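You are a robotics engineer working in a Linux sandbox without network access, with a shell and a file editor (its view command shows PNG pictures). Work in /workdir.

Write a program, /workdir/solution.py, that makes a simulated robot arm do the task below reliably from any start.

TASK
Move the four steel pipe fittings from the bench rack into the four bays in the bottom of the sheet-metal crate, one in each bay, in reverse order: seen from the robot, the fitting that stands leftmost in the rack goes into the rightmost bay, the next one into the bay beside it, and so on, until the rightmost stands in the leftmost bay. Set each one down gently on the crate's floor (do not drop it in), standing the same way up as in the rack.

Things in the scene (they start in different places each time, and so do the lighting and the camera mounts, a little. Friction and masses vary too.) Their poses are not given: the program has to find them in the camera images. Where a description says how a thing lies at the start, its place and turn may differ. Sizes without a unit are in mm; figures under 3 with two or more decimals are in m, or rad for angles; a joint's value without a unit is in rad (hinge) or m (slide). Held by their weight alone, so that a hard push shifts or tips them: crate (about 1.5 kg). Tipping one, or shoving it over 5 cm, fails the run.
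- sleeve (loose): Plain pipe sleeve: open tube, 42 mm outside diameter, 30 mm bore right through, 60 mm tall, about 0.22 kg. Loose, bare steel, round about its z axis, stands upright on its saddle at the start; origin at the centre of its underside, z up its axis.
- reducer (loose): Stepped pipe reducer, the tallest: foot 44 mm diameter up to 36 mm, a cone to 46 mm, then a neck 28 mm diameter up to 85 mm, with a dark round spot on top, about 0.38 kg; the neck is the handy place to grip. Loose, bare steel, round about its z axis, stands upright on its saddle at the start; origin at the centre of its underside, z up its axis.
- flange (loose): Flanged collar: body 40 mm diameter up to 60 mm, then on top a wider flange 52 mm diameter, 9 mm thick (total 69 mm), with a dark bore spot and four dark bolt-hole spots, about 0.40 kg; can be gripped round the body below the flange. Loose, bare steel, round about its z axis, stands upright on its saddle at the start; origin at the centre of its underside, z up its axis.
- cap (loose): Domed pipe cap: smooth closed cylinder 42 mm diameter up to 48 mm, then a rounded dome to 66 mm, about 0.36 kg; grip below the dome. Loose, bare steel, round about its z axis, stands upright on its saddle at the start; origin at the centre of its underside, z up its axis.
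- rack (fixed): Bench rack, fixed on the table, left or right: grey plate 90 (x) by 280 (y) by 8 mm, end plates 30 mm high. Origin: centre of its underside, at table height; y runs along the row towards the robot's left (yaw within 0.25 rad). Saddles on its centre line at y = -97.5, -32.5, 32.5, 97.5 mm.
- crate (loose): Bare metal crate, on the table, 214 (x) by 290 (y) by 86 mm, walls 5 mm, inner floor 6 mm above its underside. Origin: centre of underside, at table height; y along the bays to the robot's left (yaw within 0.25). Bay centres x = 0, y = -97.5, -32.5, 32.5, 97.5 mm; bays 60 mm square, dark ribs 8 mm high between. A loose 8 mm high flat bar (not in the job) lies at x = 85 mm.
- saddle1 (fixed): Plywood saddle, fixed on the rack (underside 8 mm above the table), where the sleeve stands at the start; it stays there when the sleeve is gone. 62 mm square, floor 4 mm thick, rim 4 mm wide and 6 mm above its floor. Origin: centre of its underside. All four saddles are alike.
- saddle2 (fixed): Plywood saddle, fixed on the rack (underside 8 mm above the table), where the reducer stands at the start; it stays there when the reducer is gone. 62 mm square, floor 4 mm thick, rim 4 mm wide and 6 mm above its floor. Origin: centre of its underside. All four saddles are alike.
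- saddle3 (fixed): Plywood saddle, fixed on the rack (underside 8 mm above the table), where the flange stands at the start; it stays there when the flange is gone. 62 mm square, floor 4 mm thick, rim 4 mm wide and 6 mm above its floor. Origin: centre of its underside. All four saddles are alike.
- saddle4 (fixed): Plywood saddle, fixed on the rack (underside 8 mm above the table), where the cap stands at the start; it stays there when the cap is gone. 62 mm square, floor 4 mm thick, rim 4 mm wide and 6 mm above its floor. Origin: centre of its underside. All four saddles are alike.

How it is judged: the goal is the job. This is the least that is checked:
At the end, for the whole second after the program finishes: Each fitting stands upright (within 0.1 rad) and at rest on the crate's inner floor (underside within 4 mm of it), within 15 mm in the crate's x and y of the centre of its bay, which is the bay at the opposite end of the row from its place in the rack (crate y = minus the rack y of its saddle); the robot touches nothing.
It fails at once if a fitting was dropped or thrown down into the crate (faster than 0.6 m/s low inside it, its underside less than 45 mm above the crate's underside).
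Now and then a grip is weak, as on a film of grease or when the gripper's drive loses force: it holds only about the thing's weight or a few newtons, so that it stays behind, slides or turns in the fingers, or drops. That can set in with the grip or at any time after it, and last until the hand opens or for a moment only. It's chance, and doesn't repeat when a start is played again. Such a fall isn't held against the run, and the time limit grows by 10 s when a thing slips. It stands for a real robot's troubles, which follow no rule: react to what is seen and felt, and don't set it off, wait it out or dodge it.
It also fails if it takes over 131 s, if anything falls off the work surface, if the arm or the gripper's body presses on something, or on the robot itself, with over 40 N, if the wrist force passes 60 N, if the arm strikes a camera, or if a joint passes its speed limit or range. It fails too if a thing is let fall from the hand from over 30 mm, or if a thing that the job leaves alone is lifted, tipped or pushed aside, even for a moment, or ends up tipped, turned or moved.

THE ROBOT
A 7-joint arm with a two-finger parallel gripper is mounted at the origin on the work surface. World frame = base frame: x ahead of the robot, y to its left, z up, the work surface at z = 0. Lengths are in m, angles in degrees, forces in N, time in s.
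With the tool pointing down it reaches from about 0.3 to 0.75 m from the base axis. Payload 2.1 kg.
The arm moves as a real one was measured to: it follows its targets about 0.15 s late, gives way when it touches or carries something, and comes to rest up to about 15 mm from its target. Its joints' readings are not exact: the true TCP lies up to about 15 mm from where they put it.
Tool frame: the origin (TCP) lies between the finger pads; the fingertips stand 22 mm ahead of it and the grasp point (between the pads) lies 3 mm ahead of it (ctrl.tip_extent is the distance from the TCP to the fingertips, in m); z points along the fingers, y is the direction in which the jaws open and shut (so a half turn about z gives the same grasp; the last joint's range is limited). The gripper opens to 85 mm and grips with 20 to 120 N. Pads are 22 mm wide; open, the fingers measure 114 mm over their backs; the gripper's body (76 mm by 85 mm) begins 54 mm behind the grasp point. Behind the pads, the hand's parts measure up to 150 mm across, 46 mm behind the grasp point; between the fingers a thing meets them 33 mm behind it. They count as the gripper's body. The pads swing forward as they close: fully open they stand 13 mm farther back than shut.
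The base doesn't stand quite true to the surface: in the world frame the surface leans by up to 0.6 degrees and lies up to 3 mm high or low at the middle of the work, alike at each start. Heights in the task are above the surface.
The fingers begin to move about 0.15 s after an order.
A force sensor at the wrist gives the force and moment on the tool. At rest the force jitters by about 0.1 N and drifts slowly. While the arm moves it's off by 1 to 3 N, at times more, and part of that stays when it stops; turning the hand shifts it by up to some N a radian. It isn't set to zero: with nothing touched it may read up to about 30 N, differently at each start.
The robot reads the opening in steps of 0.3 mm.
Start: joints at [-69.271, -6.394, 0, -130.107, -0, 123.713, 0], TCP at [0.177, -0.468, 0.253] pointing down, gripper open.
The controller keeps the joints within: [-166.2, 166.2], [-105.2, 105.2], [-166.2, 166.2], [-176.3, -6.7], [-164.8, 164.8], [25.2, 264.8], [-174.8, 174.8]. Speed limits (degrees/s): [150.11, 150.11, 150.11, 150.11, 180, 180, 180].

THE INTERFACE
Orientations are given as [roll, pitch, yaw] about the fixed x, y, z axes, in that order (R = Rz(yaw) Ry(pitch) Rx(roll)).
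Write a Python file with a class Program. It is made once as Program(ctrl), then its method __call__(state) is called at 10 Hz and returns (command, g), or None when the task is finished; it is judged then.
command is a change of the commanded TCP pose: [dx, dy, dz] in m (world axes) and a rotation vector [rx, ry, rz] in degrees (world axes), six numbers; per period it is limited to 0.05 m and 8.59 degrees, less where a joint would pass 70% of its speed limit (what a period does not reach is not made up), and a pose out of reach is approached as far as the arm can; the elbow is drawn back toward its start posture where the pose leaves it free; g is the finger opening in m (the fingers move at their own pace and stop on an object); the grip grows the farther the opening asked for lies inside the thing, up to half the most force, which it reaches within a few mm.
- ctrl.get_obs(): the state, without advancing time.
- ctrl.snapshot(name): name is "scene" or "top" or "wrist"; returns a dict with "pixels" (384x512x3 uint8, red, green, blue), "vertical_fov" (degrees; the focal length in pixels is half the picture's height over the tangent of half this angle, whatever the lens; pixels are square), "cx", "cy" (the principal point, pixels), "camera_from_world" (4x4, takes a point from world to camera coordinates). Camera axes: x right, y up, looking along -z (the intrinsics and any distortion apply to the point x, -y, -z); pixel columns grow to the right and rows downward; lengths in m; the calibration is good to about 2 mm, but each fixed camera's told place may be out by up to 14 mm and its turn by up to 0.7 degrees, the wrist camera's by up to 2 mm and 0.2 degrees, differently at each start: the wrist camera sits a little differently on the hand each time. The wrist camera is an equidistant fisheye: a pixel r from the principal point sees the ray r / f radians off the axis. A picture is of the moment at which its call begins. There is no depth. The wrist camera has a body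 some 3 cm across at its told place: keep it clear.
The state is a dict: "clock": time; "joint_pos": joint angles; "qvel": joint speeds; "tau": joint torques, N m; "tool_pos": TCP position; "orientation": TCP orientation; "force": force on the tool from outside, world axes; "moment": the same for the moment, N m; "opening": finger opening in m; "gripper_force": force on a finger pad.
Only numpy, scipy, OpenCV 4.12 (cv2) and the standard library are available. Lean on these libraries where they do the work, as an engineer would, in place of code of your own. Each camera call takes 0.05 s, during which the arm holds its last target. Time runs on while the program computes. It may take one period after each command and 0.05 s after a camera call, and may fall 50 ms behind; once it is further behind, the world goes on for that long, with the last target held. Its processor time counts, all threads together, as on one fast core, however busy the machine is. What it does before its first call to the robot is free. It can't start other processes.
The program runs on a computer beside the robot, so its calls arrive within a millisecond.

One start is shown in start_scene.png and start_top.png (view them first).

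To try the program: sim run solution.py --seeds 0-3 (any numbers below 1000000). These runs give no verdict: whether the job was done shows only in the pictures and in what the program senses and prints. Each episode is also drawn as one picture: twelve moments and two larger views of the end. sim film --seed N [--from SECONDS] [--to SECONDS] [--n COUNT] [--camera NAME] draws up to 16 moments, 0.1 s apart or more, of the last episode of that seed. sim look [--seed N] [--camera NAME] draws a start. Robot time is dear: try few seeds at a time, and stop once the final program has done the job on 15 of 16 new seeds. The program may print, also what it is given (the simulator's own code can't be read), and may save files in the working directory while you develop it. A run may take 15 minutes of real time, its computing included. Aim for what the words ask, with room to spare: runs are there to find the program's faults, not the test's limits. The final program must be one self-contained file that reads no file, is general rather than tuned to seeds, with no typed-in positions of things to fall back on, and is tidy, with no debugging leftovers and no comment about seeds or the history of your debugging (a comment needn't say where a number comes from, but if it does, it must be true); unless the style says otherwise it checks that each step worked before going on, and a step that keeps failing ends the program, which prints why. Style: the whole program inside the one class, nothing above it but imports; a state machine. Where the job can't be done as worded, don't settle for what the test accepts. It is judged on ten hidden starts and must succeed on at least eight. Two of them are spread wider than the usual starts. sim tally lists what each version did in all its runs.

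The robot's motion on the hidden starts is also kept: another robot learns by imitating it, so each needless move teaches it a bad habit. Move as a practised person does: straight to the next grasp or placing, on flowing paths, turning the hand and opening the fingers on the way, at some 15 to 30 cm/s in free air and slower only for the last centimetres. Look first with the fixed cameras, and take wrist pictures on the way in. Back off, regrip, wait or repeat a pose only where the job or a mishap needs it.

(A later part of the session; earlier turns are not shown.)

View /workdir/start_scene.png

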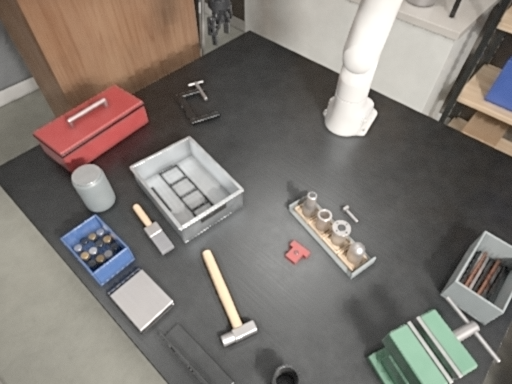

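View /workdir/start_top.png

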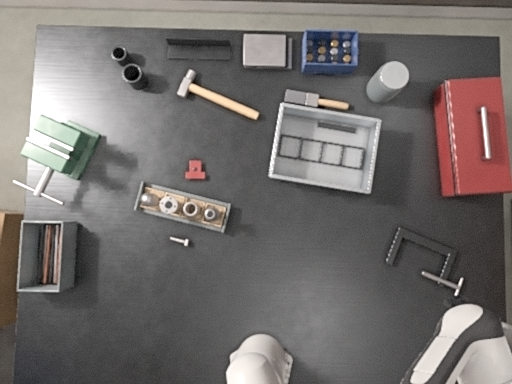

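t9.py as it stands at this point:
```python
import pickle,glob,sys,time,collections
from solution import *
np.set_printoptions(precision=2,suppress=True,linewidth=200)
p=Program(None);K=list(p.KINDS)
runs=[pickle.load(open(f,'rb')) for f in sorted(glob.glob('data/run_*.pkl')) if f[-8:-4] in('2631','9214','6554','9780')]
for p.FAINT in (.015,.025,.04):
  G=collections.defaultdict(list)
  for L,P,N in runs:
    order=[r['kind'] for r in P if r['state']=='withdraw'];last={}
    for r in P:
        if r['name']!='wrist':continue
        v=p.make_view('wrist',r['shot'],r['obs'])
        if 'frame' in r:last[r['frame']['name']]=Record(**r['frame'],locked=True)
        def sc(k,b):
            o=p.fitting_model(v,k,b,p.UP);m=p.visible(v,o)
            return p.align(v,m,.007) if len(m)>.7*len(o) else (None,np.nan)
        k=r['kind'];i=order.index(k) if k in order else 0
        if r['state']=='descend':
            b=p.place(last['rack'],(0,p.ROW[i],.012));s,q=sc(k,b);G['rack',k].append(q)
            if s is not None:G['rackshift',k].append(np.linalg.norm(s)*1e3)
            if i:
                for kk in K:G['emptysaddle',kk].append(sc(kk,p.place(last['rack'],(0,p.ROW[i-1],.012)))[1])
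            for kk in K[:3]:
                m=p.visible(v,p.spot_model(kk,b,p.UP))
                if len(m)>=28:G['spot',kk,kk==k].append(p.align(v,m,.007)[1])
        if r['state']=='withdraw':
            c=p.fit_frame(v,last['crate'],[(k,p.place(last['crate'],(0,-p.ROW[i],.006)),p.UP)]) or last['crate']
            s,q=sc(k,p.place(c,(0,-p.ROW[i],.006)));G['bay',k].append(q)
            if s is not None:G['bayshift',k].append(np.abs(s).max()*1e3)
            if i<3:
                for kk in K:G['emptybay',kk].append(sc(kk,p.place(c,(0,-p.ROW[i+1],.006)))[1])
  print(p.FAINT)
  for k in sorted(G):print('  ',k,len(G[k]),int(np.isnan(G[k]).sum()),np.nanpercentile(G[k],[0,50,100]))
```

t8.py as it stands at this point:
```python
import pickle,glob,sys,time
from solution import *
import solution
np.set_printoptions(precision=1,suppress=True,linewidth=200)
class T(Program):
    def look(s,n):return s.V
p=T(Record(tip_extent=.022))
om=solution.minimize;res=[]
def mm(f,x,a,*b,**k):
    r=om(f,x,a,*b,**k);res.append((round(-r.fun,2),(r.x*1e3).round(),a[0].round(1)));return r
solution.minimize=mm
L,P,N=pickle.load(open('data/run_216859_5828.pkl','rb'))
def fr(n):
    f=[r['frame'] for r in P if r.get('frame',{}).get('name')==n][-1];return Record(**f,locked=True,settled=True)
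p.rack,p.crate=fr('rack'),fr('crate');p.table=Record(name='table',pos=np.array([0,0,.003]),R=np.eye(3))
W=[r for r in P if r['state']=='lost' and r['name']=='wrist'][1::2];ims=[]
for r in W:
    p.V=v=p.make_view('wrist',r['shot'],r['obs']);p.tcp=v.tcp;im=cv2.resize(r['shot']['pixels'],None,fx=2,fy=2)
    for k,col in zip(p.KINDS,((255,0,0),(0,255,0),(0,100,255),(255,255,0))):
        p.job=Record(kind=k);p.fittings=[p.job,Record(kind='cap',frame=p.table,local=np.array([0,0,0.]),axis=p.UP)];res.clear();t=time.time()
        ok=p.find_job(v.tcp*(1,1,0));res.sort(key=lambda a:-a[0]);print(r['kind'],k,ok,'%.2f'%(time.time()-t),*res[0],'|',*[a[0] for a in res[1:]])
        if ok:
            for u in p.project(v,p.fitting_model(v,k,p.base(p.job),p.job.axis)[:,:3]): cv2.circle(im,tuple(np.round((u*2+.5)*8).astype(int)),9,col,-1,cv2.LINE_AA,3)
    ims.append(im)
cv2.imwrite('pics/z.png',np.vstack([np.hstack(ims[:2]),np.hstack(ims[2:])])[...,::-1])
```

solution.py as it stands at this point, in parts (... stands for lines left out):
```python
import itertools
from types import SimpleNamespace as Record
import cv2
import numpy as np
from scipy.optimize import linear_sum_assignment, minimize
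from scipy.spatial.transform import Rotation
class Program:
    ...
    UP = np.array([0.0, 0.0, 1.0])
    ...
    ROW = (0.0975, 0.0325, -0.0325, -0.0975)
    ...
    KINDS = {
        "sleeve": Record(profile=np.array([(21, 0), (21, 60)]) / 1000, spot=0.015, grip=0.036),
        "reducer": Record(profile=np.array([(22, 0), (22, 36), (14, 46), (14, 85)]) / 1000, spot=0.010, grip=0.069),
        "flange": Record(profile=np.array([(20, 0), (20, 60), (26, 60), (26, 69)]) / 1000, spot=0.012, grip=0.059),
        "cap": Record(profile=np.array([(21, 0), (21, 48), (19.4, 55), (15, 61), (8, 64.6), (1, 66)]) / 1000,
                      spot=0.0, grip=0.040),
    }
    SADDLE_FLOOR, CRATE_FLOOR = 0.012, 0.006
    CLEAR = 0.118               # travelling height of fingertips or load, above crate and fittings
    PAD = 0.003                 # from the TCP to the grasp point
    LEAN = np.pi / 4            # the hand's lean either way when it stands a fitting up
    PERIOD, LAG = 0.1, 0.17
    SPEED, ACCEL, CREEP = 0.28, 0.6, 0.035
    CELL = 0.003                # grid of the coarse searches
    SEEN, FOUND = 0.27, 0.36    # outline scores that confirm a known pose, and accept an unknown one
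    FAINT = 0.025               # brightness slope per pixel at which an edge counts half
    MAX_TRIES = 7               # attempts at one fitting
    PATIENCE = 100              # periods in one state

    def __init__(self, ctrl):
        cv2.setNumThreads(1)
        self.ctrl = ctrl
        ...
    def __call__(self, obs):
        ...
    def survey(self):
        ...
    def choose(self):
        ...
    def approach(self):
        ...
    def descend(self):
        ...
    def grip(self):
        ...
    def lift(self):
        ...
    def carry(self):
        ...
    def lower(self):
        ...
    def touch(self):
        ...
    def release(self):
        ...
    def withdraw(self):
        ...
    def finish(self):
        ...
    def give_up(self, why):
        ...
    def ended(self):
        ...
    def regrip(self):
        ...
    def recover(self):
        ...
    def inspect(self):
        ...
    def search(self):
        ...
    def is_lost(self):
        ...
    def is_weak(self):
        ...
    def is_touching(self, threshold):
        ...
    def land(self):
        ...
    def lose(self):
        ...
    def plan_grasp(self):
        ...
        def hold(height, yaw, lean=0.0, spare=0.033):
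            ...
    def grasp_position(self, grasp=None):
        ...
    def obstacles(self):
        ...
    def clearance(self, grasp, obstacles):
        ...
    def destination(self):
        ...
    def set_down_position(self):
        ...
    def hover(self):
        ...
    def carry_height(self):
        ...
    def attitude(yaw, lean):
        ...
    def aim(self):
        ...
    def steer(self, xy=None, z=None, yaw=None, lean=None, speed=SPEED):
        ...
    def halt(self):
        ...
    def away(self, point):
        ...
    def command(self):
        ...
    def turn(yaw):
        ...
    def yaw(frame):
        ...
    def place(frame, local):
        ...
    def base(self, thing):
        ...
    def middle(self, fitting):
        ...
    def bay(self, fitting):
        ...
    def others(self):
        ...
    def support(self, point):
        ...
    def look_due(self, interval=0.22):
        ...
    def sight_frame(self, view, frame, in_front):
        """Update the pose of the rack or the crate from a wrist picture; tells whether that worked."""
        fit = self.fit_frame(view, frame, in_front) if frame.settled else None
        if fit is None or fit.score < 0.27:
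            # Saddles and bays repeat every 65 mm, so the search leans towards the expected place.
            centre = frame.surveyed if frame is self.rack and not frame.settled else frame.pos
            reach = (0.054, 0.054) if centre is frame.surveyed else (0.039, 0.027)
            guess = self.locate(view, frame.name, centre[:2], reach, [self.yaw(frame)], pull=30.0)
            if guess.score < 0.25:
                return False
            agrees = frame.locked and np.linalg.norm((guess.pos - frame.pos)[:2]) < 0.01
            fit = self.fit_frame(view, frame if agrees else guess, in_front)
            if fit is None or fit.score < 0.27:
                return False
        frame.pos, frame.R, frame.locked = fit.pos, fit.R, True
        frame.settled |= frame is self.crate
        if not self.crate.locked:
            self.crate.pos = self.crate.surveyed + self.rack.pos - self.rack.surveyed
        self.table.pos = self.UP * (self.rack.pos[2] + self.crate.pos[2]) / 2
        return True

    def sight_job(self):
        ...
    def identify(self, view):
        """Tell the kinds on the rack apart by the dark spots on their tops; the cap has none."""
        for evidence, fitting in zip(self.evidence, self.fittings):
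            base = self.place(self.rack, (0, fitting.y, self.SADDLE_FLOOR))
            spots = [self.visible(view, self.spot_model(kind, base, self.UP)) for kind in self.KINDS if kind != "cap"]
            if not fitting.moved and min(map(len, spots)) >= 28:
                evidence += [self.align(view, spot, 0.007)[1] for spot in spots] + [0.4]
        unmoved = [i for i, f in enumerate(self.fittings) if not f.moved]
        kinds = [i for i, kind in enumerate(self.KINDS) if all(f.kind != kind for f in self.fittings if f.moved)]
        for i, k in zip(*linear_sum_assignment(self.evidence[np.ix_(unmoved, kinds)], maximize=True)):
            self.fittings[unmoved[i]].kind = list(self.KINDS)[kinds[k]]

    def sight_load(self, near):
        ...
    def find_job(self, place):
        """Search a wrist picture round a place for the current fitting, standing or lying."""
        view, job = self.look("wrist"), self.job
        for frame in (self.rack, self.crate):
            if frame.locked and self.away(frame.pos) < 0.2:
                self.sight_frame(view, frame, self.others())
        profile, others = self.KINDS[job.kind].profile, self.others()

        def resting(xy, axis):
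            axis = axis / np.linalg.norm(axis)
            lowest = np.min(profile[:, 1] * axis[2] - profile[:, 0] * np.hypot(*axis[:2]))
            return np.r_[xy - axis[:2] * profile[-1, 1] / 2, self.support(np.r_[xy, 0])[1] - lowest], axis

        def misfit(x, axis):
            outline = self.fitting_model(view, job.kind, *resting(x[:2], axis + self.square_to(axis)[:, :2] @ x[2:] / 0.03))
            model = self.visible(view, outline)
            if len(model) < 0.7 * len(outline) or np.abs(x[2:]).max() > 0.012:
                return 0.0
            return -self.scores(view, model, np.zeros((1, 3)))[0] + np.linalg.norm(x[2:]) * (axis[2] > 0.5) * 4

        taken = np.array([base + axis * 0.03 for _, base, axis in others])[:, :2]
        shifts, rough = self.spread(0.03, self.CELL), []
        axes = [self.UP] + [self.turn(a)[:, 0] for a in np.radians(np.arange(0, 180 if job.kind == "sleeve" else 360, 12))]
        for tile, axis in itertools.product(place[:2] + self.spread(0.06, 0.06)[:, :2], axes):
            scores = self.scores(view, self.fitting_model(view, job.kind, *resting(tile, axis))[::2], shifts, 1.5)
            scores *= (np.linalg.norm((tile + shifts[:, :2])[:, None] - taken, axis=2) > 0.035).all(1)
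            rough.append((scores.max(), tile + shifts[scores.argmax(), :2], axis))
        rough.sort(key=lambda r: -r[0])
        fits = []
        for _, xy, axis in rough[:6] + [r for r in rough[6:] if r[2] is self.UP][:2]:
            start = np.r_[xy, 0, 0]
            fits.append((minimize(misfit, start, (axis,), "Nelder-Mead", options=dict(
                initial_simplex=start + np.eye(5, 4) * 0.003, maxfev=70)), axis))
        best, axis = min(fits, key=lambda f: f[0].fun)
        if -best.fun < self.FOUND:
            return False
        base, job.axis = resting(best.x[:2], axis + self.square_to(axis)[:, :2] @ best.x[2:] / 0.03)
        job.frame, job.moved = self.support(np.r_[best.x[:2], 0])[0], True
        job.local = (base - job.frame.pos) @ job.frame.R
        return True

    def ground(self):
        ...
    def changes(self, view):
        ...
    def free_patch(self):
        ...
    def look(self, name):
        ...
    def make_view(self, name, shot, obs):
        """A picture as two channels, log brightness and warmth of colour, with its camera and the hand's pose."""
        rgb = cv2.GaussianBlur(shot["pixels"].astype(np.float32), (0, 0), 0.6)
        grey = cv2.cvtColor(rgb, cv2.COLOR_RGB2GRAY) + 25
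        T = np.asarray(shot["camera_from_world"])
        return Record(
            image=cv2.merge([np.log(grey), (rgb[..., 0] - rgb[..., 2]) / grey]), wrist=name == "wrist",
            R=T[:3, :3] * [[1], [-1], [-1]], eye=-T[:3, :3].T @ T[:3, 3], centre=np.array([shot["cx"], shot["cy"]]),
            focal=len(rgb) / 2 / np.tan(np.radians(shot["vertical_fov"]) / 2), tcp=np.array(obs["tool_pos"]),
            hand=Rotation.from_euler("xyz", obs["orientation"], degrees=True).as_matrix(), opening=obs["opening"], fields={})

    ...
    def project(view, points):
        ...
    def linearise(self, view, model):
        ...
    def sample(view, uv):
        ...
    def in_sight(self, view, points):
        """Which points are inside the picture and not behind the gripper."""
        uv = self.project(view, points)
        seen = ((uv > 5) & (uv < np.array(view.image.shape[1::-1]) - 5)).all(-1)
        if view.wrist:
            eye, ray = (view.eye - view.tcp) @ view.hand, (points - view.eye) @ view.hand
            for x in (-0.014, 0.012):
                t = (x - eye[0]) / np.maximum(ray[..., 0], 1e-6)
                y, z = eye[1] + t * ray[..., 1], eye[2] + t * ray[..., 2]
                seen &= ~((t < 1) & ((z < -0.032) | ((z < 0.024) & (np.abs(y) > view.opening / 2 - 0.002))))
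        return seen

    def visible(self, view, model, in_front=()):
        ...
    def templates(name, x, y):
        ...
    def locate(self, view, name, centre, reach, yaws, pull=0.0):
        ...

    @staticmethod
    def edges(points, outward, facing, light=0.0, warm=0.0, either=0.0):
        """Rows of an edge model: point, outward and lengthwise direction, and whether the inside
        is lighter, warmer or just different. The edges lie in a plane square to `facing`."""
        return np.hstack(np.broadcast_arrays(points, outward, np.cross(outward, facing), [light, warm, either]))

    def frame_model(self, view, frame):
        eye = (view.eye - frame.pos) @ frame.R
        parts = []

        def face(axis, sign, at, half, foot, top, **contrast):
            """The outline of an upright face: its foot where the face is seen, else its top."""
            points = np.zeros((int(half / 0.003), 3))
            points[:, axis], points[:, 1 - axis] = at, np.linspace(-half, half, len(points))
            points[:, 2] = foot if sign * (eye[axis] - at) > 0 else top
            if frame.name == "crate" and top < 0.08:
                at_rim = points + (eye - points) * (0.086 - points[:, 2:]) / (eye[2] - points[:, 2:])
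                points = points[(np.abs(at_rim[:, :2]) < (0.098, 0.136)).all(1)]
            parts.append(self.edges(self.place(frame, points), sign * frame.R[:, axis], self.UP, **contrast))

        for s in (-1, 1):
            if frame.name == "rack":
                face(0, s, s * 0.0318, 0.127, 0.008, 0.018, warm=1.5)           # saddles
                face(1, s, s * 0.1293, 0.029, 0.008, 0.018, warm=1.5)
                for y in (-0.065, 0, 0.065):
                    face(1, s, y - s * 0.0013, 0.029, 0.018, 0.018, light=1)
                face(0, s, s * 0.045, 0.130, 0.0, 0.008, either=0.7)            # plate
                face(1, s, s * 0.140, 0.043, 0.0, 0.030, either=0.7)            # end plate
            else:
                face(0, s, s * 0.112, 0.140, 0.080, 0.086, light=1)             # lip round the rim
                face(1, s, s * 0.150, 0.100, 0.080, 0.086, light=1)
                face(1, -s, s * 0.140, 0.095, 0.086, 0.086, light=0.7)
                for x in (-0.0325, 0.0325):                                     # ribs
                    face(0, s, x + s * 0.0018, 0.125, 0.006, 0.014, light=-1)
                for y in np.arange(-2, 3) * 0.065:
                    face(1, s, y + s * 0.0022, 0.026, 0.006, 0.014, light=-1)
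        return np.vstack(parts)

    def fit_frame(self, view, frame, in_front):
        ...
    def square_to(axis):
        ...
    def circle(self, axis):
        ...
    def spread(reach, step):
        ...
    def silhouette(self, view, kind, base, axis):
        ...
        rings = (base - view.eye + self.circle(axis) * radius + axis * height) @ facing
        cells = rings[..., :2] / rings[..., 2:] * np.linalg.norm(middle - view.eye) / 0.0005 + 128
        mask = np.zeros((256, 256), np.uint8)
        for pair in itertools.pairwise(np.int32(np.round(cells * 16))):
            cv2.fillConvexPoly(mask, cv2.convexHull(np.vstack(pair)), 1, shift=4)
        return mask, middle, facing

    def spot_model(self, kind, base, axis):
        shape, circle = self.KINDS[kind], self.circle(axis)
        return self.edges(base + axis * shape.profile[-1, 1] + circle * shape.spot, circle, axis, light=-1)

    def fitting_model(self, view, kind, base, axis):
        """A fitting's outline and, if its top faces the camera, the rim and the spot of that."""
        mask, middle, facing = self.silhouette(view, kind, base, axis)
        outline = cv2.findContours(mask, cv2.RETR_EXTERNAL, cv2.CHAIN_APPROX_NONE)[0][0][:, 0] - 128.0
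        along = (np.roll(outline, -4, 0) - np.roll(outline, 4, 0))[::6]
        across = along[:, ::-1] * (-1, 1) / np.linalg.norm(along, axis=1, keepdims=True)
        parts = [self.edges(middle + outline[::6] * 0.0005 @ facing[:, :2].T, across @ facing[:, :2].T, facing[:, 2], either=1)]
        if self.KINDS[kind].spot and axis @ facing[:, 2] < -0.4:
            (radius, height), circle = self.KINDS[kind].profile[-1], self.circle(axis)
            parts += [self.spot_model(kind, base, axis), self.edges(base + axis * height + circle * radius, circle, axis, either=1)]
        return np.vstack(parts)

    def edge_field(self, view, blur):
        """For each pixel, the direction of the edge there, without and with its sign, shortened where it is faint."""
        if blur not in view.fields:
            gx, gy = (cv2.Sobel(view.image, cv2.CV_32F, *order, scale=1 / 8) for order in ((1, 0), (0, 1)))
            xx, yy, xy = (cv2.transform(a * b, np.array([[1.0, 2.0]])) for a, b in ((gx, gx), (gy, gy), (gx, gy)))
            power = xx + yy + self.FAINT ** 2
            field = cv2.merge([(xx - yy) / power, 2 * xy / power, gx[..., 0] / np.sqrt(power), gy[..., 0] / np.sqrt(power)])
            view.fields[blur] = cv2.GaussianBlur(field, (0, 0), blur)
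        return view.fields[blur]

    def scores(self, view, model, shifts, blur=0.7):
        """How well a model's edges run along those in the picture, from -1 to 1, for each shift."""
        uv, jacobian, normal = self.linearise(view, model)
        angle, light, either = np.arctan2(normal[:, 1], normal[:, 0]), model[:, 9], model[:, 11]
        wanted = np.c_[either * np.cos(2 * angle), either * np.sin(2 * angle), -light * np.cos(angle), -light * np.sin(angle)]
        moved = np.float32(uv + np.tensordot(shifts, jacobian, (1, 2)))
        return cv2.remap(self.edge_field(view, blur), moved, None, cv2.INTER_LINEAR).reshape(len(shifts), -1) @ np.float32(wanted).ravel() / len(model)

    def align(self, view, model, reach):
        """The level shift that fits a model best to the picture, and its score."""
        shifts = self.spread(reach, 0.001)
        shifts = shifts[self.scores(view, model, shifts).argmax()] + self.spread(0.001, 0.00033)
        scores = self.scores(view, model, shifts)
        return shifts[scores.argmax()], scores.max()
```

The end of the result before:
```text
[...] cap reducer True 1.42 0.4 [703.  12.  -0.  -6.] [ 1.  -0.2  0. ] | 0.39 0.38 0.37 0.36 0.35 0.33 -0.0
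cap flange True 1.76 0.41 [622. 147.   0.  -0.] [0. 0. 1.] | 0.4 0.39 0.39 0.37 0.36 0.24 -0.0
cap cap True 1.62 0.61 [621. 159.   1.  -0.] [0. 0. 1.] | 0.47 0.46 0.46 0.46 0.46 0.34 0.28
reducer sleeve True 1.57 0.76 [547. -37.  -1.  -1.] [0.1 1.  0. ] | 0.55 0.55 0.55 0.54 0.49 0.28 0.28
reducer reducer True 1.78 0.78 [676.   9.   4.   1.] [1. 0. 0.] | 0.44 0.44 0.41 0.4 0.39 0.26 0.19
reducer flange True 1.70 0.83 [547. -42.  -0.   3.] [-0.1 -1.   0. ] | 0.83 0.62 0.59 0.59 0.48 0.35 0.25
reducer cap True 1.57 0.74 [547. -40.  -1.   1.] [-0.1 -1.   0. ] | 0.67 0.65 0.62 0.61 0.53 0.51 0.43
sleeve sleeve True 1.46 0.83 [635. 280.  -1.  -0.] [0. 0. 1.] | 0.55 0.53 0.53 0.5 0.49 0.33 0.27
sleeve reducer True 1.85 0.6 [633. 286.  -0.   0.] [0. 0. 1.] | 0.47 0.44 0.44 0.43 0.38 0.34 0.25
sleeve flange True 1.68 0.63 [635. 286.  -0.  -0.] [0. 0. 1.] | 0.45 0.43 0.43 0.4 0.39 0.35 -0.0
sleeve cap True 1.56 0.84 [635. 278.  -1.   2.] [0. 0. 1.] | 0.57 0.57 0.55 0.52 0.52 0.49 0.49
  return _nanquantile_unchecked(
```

```bash
cd /workdir; cat > t10.py <<'E'
import pickle,glob,sys,time,collections
from solution import *
np.set_printoptions(precision=1,suppress=True,linewidth=200)
p=Program(None);K=list(p.KINDS);ims=[]
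runs=[pickle.load(open(f,'rb')) for f in sorted(glob.glob('data/run_*.pkl')) if f[-8:-4] in('2631','9214','6554','9780')]
for L,P,N in runs:
    order=[r['kind'] for r in P if r['state']=='withdraw'];last={}
    for r in P:
        if 'frame' in r:last[r['frame']['name']]=Record(**r['frame'],locked=True)
        if r['state']=='withdraw':
            k=r['kind'];i=order.index(k);v=p.make_view('wrist',r['shot'],r['obs'])
            c=p.fit_frame(v,last['crate'],[(k,p.place(last['crate'],(0,-p.ROW[i],.006)),p.UP)]) or last['crate']
            o=p.fitting_model(v,k,p.place(c,(0,-p.ROW[i],.006)),p.UP);m=p.visible(v,o);s,q=p.align(v,m,.009)
            print(k,len(m),len(o),s@c.R*1e3,round(q,2),(c.pos-last['crate'].pos)*1e3,round(c.score,2))
            im=cv2.resize(r['shot']['pixels'],None,fx=2,fy=2)
            for pts,col in((m[:,:3]+s,(0,255,0)),(p.visible(v,p.frame_model(v,c))[:,:3],(255,0,0))):
                for u in p.project(v,pts): cv2.circle(im,tuple(np.round((u*2+.5)*8).astype(int)),7,col,-1,cv2.LINE_AA,3)
            ims.append(im[220:720,280:780])
cv2.imwrite('pics/z.png',np.vstack([np.hstack(ims[i:i+4]) for i in range(0,12,4)])[...,::-1])
E
python3 t10.py
```

View /workdir/pics/z.png

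```text
cap 52 52 [8.2 6.3 0.1] 0.49 [-1.  -0.4  0.9] 0.54
reducer 82 124 [ 6.1 -1.8 -0. ] 0.55 [-1.3  0.1  0.2] 0.53
flange 101 128 [ 7.  -2.9 -0.1] 0.54 [-1.3  2.4 -0.4] 0.56
sleeve 105 120 [ 6.2 -1.4 -0. ] 0.43 [ 0.6  1.1 -2.3] 0.45
flange 105 128 [2.7 2.4 0.1] 0.58 [-0.2 -0.9  0. ] 0.53
reducer 78 125 [ 2. -0.  0.] 0.54 [ 0.1 -0.4  0. ] 0.45
cap 51 51 [4.2 3.3 0.1] 0.44 [ 0.2  1.3 -0.3] 0.48
sleeve 111 120 [2.6 0.4 0. ] 0.55 [-0.6  0.2  0.3] 0.4
sleeve 91 121 [4.8 2.  0. ] 0.38 [-1.  -1.4  0.2] 0.53
reducer 78 124 [ 2.1 -2.7 -0. ] 0.62 [-0.7  1.2  0.2] 0.53
flange 97 129 [ 4.  -4.5 -0.1] 0.64 [-0.8  2.   0.3] 0.57
cap 44 52 [3.9 1.  0. ] 0.52 [-1.  -0.3  0.5] 0.37
reducer 75 125 [ 4.   0.5 -0. ] 0.5 [-1.3 -0.3  1. ] 0.5
cap 47 52 [ 7.7  5.4 -0. ] 0.43 [-0.9 -0.4  1.4] 0.48
sleeve 91 121 [ 4.6 -2.4 -0. ] 0.49 [-0.4  1.1  1.9] 0.52
flange 86 129 [ 4.  -1.1 -0. ] 0.64 [-1.7  0.2  1.7] 0.4
```

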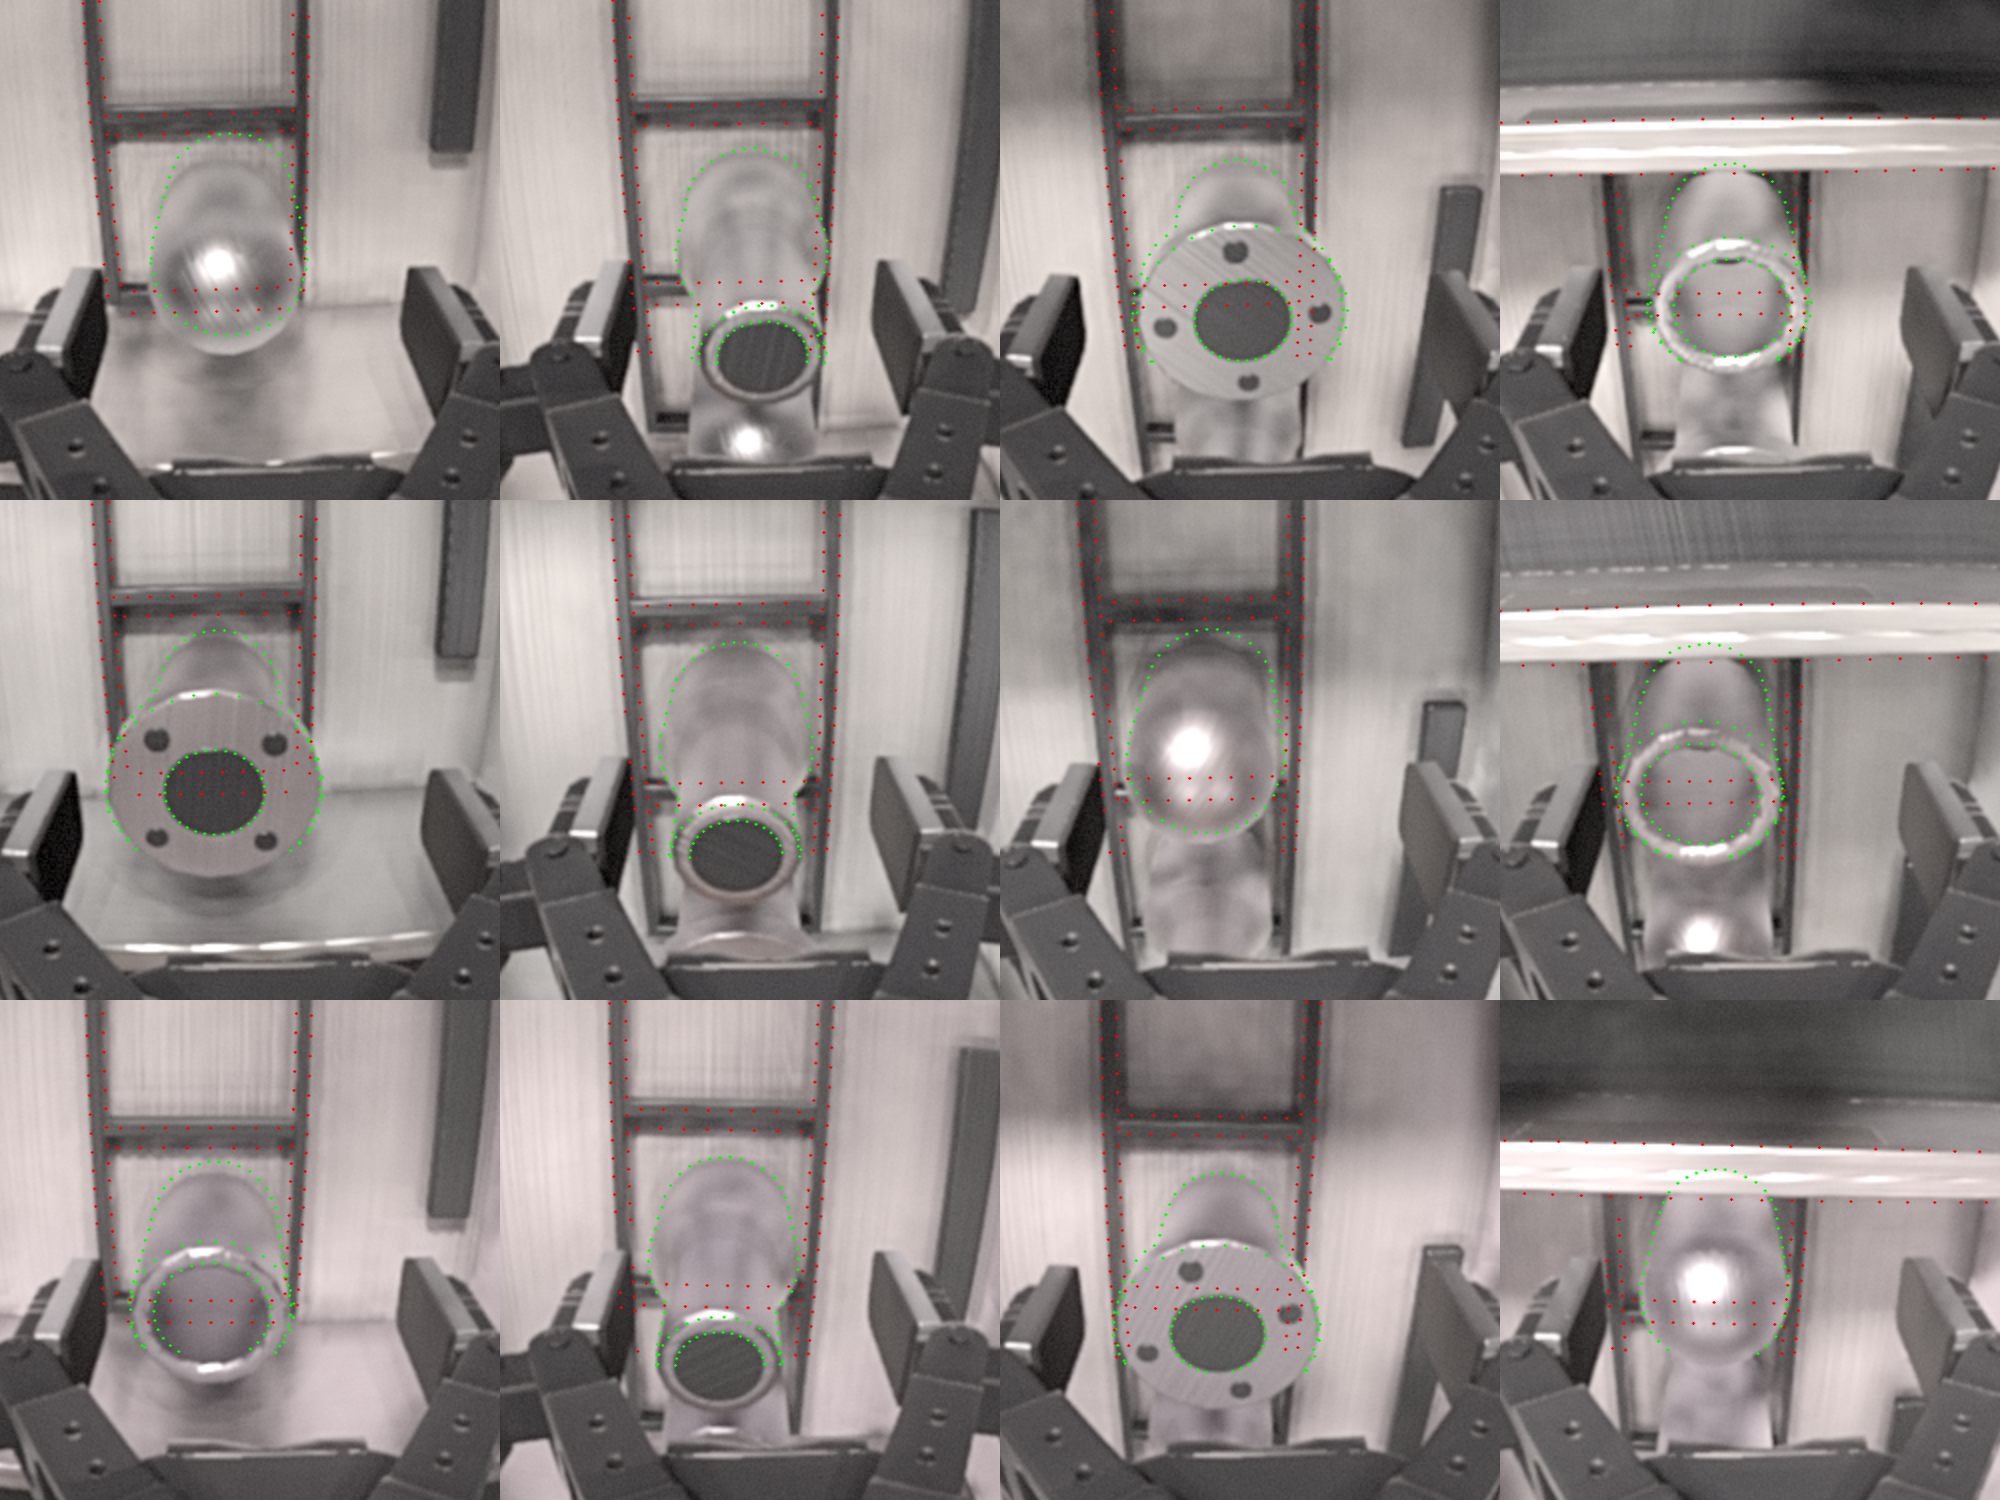

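```bash
cd /workdir; python3 - <<'E'
s=open('solution.py').read()
s=s.replace('''            for x in (-0.014, 0.012):
                t = (x - eye[0]) / np.maximum(ray[..., 0], 1e-6)
                y, z = eye[1] + t * ray[..., 1], eye[2] + t * ray[..., 2]
                seen &= ~((t < 1) & ((z < -0.032) | ((z < 0.024) & (np.abs(y) > view.opening / 2 - 0.002))))
''','''            for x in (-0.014, 0.012):
                t = (x - eye[0]) / np.maximum(ray[..., 0], 1e-6)
                y, z = eye[1] + t * ray[..., 1], eye[2] + t * ray[..., 2]
                seen &= ~((t < 1) & ((z < -0.052) | ((z < 0.024) & (np.abs(y) > view.opening / 2 - 0.002))))
''')
a=s.index("    def edge_field(");b=s.index("    def align(")
s=s[:a]+'''    def edge_field(self, view, blur):
        """For each pixel, the direction of the edge there, without and with its sign; faint edges count
        less, and those of the rack and the crate not at all."""
        if blur not in view.fields:
            gx, gy = (cv2.Sobel(view.image, cv2.CV_32F, *order, scale=1 / 8) for order in ((1, 0), (0, 1)))
            xx, yy, xy = (cv2.transform(a * b, np.array([[1.0, 2.0]])) for a, b in ((gx, gx), (gy, gy), (gx, gy)))
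            power = xx + yy + self.FAINT ** 2
            field = cv2.merge([(xx - yy) / power, 2 * xy / power, gx[..., 0] / np.sqrt(power), gy[..., 0] / np.sqrt(power)])
            for model in view.known:
                _, _, normal = self.linearise(view, model)
                ends = self.project(view, model[:, None, :3] + model[:, None, 6:9] * [[-0.0035], [0.0035]])
                for upright in (False, True):
                    mask = np.zeros(field.shape[:2], np.uint8)
                    cv2.polylines(mask, list(np.int32(ends[(np.abs(normal[:, 0]) > 0.7) == upright].round())), False, 1, self.TH)
                    field[(mask > 0) & (field[..., 0] * (1 if upright else -1) > self.PAR * np.abs(field[..., 1]))] = 0
            view.fields[blur] = cv2.GaussianBlur(field, (0, 0), blur)
        return view.fields[blur]
    TH=5;PAR=1.5;SHARP=0

    def scores(self, view, model, shifts, blur=0.7):
        """How well a model's edges run along those in the picture, from -1 to 1, for each shift."""
        uv, jacobian, normal = self.linearise(view, model)
        angle, light, either = np.arctan2(normal[:, 1], normal[:, 0]), model[:, 9], model[:, 11]
        wanted = np.c_[either * np.cos(2 * angle), either * np.sin(2 * angle), -light * np.cos(angle), -light * np.sin(angle)]
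        moved = np.float32(uv + np.tensordot(shifts, jacobian, (1, 2)))
        found = cv2.remap(self.edge_field(view, blur), moved, None, cv2.INTER_LINEAR)
        total = found.reshape(len(shifts), -1) @ np.float32(wanted).ravel()
        if self.SHARP:
            total -= self.SHARP * np.abs(found[..., 0] * np.float32(wanted[:, 1]) - found[..., 1] * np.float32(wanted[:, 0])).sum(1)
        return total / len(model)

'''+s[b:]
s=s.replace("fields={})","fields={}, known=[])")
s=s.replace('''                for y in (-0.065, 0, 0.065):
                    face(1, s, y - s * 0.0013, 0.029, 0.018, 0.018, light=1)
''','''                for y in (-0.065, 0, 0.065):
                    face(1, s, y - s * 0.0013, 0.029, 0.018, 0.018, light=1)
                if inner:
                    for z in (0.012, 0.018):
                        face(0, s, s * 0.027, 0.127, z, z)
                        for y in self.ROW:
                            face(1, s, y + s * 0.027, 0.027, z, z)
''').replace("def frame_model(self, view, frame):","def frame_model(self, view, frame, inner=False):")
s=s.replace('''    def spot_model(self, kind, base, axis):
        shape, circle = self.KINDS[kind], self.circle(axis)
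        return self.edges(base + axis * shape.profile[-1, 1] + circle * shape.spot, circle, axis, light=-1)
''','''    def top_model(self, kind, base, axis):
        """The rim of a fitting's top and the dark spot on it."""
        shape, circle = self.KINDS[kind], self.circle(axis)
        radius, height = shape.profile[-1]
        return np.vstack([self.edges(base + axis * height + circle * radius, circle, axis, either=1),
                          self.edges(base + axis * height + circle * shape.spot, circle, axis, light=-1)])
''')
a=s.index("        parts = [self.edges(middle + outline");b=s.index("    def edge_field(")
s=s[:a]+'''        model = self.edges(middle + outline[::6] * 0.0005 @ facing[:, :2].T, across @ facing[:, :2].T, facing[:, 2], either=1)
        if self.KINDS[kind].spot and axis @ facing[:, 2] < -0.4:
            return np.vstack([model, self.top_model(kind, base, axis)])
        return model

'''+s[b:]
s=s.replace("spot_model","top_model").replace(">= 28:",">= 56:")
open('solution.py','w').write(s)
s=open('t9.py').read()
s=s.replace("for p.FAINT in (.015,.025,.04):","for p.FAINT,KN,p.SHARP in ((.02,0,.7),(.02,1,0),(.02,1,.5),(.012,1,.5)):").replace("spot_model","top_model").replace(">=28",">=56")
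s=s.replace("            b=p.place(last['rack']","            v.known=[p.frame_model(v,last['rack'],True)]*KN\n            b=p.place(last['rack']")
s=s.replace("            s,q=sc(k,p.place(c","            v.known=[p.frame_model(v,c,True)]*KN\n            s,q=sc(k,p.place(c")
s=s.replace("print(p.FAINT)","print(p.FAINT,KN,p.SHARP)").replace("  for k in sorted(G):print('  ',k,len(G[k]),int(np.isnan(G[k]).sum()),np.nanpercentile(G[k],[0,50,100]))","  for g in sorted({k[0] for k in G}):print('  %-12s'%g,*['%s %s'%(''.join(str(x)[0] for x in k[1:]),np.nanpercentile(G[k],[0,50,100])) for k in sorted(G) if k[0]==g])")
open('t9.py','w').write(s)
E
export OMP_NUM_THREADS=1 OPENBLAS_NUM_THREADS=1; python3 t9.py
```

```text
0.02 0 0.7
  bay          c [0.28 0.36 0.39] f [0.42 0.48 0.53] r [0.5  0.52 0.58] s [0.36 0.43 0.48]
  bayshift     c [4.   5.   7.33] f [3.   3.83 7.  ] r [2.33 3.33 6.33] s [2.67 4.5  6.  ]
  emptybay     c [0.21 0.27 0.31] f [0.08 0.11 0.15] r [0.09 0.12 0.16] s [0.12 0.15 0.18]
  emptysaddle  c [0.2  0.26 0.32] f [0.09 0.16 0.2 ] r [0.01 0.14 0.18] s [0.09 0.16 0.21]
  rack         c [0.27 0.43 0.62] f [0.47 0.52 0.62] r [0.52 0.56 0.67] s [0.49 0.55 0.68]
  rackshift    c [0.75 2.35 3.73] f [1.33 2.34 5.01] r [1.2  2.58 5.37] s [3.02 4.03 7.09]
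  spot         fF [0.01 0.12 0.5 ] fT [0.65 0.72 0.74] rF [0.   0.11 0.56] rT [0.61 0.66 0.72] sF [0.03 0.18 0.31] sT [0.64 0.69 0.77]
0.02 1 0
  bay          c [0.39 0.44 0.49] f [0.48 0.53 0.58] r [0.53 0.6  0.68] s [0.43 0.48 0.53]
  bayshift     c [4.   4.67 6.67] f [3.   4.17 7.  ] r [2.33 3.33 6.33] s [2.67 4.   6.  ]
  emptybay     c [0.3  0.36 0.47] f [0.12 0.16 0.2 ] r [0.13 0.16 0.21] s [0.12 0.15 0.2 ]
  emptysaddle  c [0.18 0.24 0.29] f [0.09 0.17 0.23] r [0.06 0.13 0.18] s [0.05 0.13 0.17]
  rack         c [0.36 0.42 0.58] f [0.48 0.56 0.63] r [0.51 0.54 0.63] s [0.47 0.5  0.58]
  rackshift    c [1.05 2.75 3.77] f [1.37 2.1  4.68] r [1.2  2.51 5.04] s [3.35 3.87 7.33]
  spot         fF [0.1  0.18 0.44] fT [0.61 0.74 0.76] rF [0.06 0.2  0.6 ] rT [0.61 0.68 0.74] sF [0.08 0.19 0.3 ] sT [0.59 0.66 0.71]
0.02 1 0.5
  bay          c [0.29 0.32 0.39] f [0.4  0.46 0.5 ] r [0.46 0.52 0.6 ] s [0.37 0.41 0.46]
  bayshift     c [3.   4.67 6.67] f [3.   3.83 7.  ] r [2.33 3.33 6.33] s [2.67 4.33 6.  ]
  emptybay     c [0.21 0.26 0.32] f [0.06 0.11 0.15] r [0.07 0.11 0.13] s [0.07 0.09 0.13]
  emptysaddle  c [0.08 0.15 0.21] f [0.03 0.11 0.15] r [0.02 0.07 0.11] s [0.   0.08 0.11]
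  rack         c [0.27 0.33 0.5 ] f [0.42 0.5  0.57] r [0.45 0.47 0.55] s [0.4  0.44 0.52]
  rackshift    c [1.05 2.03 4.  ] f [1.37 1.95 4.68] r [1.2  2.77 5.37] s [3.35 4.03 7.33]
  spot         fF [0.07 0.14 0.43] fT [0.58 0.7  0.72] rF [0.01 0.14 0.54] rT [0.57 0.61 0.67] sF [0.03 0.14 0.26] sT [0.55 0.62 0.67]
0.012 1 0.5
  bay          c [0.34 0.35 0.44] f [0.44 0.49 0.52] r [0.47 0.55 0.63] s [0.39 0.44 0.48]
  bayshift     c [3.   4.67 6.67] f [3.   3.83 7.  ] r [2.   3.33 6.33] s [2.67 4.17 6.  ]
  emptybay     c [0.24 0.3  0.35] f [0.07 0.12 0.17] r [0.08 0.12 0.15] s [0.07 0.09 0.13]
  emptysaddle  c [0.1  0.18 0.26] f [0.05 0.13 0.17] r [0.01 0.08 0.12] s [0.   0.1  0.14]
  rack         c [0.3  0.37 0.54] f [0.45 0.52 0.59] r [0.47 0.5  0.57] s [0.43 0.47 0.54]
  rackshift    c [1.05 2.36 3.73] f [1.37 2.04 5.  ] r [1.2  2.6  5.37] s [3.35 4.03 7.33]
  spot         fF [0.07 0.14 0.45] fT [0.6  0.71 0.74] rF [0.01 0.14 0.58] rT [0.59 0.63 0.68] sF [0.05 0.14 0.28] sT [0.57 0.64 0.69]
```

```bash
cd /workdir; python3 - <<'E'
s=open('solution.py').read()
s=s.replace("    TH=5;PAR=1.5;SHARP=0\n","").replace("self.TH","5").replace("self.PAR","1.5")
a=s.index("        total = found.reshape");b=s.index("    def align(")
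s=s[:a]+"        return found.reshape(len(shifts), -1) @ np.float32(wanted).ravel() / len(model)\n\n"+s[b:]
s=s.replace("FAINT = 0.025 ","FAINT = 0.02  ").replace("SEEN, FOUND = 0.27, 0.36","SEEN, FOUND = 0.25, 0.36").replace("+ [0.4]","+ [0.42]")
s=s.replace("        frame.settled |= frame is self.crate\n","        frame.settled |= frame is self.crate\n        view.known.append(self.frame_model(view, frame, inner=True))\n")
s=s.replace('''                for x in (-0.0325, 0.0325):                                     # ribs
''','''                if inner:
                    for z in (0.0801, 0.086):
                        face(0, -s, s * 0.102, 0.140, z, z)
                for x in (-0.0325, 0.0325):                                     # ribs
''').replace('''                    for z in (0.0801, 0.086):
                        face(0, -s, s * 0.102, 0.140, z, z)
''','''                    for z in (0.006, 0.086):
                        face(0, -s, s * 0.102, 0.140, z, z)
                    face(1, -s, s * 0.140, 0.102, 0.006, 0.006)
''')
s=s.replace("rough[:6] + [r for r in rough[6:] if r[2] is self.UP][:2]","rough[:4] + [r for r in rough[4:] if r[2] is self.UP][:1]")
s=s.replace("            scores = self.scores(view, self.fitting_model(view, job.kind, *resting(tile, axis))[::2], shifts, 1.5)","            scores = self.scores(view, self.fitting_model(view, job.kind, *resting(tile, axis))[::2], shifts, 1.5)")
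s=s.replace('''            view.fields[blur] = cv2.GaussianBlur(field, (0, 0), blur)
''','''            field[~self.unmasked(view)] = 0
            view.fields[blur] = cv2.GaussianBlur(field, (0, 0), blur)
''') if 0 else s
open('solution.py','w').write(s)
s=open('t8.py').read()
s=s.replace("for k,col in","v.fields={};v.known=[]\n    for k,col in").replace("p.job=Record(kind=k);p.fittings=[p.job,Record(kind='cap',frame=p.table,local=np.array([0,0,0.]),axis=p.UP)]","v.known=[];p.job=Record(kind=k);p.fittings=[p.job,Record(kind='cap',frame=p.table,local=np.array([0,0,0.]),axis=p.UP)]+[Record(kind=kk,frame=p.table,local=np.array(b)/1e3,axis=np.array(a)) for kk,b,a in TR[r['kind']] if kk!=k]")
s=s.replace("W=[","""F1=('flange',(603,-12,20),(0,-.98,.2));F2=('flange',(550,-8,20),(0,-1,0));C=('cap',(621,159,6),(0,0,1));RD=('reducer',(634,9,22),(1,0,0));S=('sleeve',(635,280,6),(0,0,1))
TR=dict(flange=[F1],cap=[F1,C],reducer=[F2,C,RD],sleeve=[F2,C,RD,S])
W=[""")
s=s.replace("Record(**f,locked=True,settled=True)","Record(**f,locked=True,settled=True,surveyed=f['pos'])")
open('t8.py','w').write(s)
E
export OMP_NUM_THREADS=1 OPENBLAS_NUM_THREADS=1; python3 t8.py
```

```text
flange sleeve True 1.19 0.45 [622.  78.   3.   0.] [-1.   0.2  0. ] | 0.45 0.42 0.35 0.32
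flange reducer False 1.48 0.33 [640. -21.  -4.   3.] [-0.1  1.   0. ] | 0.32 0.31 0.3 0.2
flange flange True 1.16 0.7 [603. -45.  -4.   9.] [ 0.1 -1.   0. ] | 0.66 0.62 0.57 0.32
flange cap True 1.06 0.44 [618.  70.  -5.  -3.] [ 0.1 -1.   0. ] | 0.4 0.34 0.34 0.34
cap sleeve True 0.97 0.46 [616.  78.   0.   0.] [0.1 1.  0. ] | 0.44 0.44 0.41 0.21
cap reducer False 1.22 0.33 [565. 113.   4.  -1.] [0.3 1.  0. ] | 0.32 0.3 0.28 0.26
cap flange True 1.29 0.4 [563. 109.   1.  -1.] [-0.1 -1.   0. ] | 0.35 0.34 0.3 0.27
cap cap True 1.05 0.57 [620. 158.   2.   1.] [0. 0. 1.] | 0.44 0.44 0.41 0.39
reducer sleeve False 0.91 0.33 [ 546. -105.    3.   -3.] [0.1 1.  0. ] | 0.31 0.26 0.26 0.22
reducer reducer True 1.23 0.79 [676.   9.   4.   1.] [1. 0. 0.] | 0.52 0.46 0.4 0.21
reducer flange True 1.17 0.85 [547. -42.  -0.   4.] [-0.1 -1.   0. ] | 0.85 0.63 0.58 0.29
reducer cap True 1.08 0.4 [ 545. -122.    1.    1.] [-0.1 -1.   0. ] | 0.32 0.32 0.28 0.27
sleeve sleeve True 0.99 0.78 [635. 280.  -1.   0.] [0. 0. 1.] | 0.46 0.42 0.39 0.28
sleeve reducer True 1.40 0.38 [681. 213.  -2.   2.] [ 0.1 -1.   0. ] | 0.37 0.35 0.34 0.24
sleeve flange True 1.33 0.38 [633. 227.  -3.  -2.] [1. 0. 0.] | 0.37 0.34 0.33 0.24
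sleeve cap True 1.14 0.55 [626. 162.  -1.   1.] [0. 0. 1.] | 0.47 0.42 0.41 0.27
```

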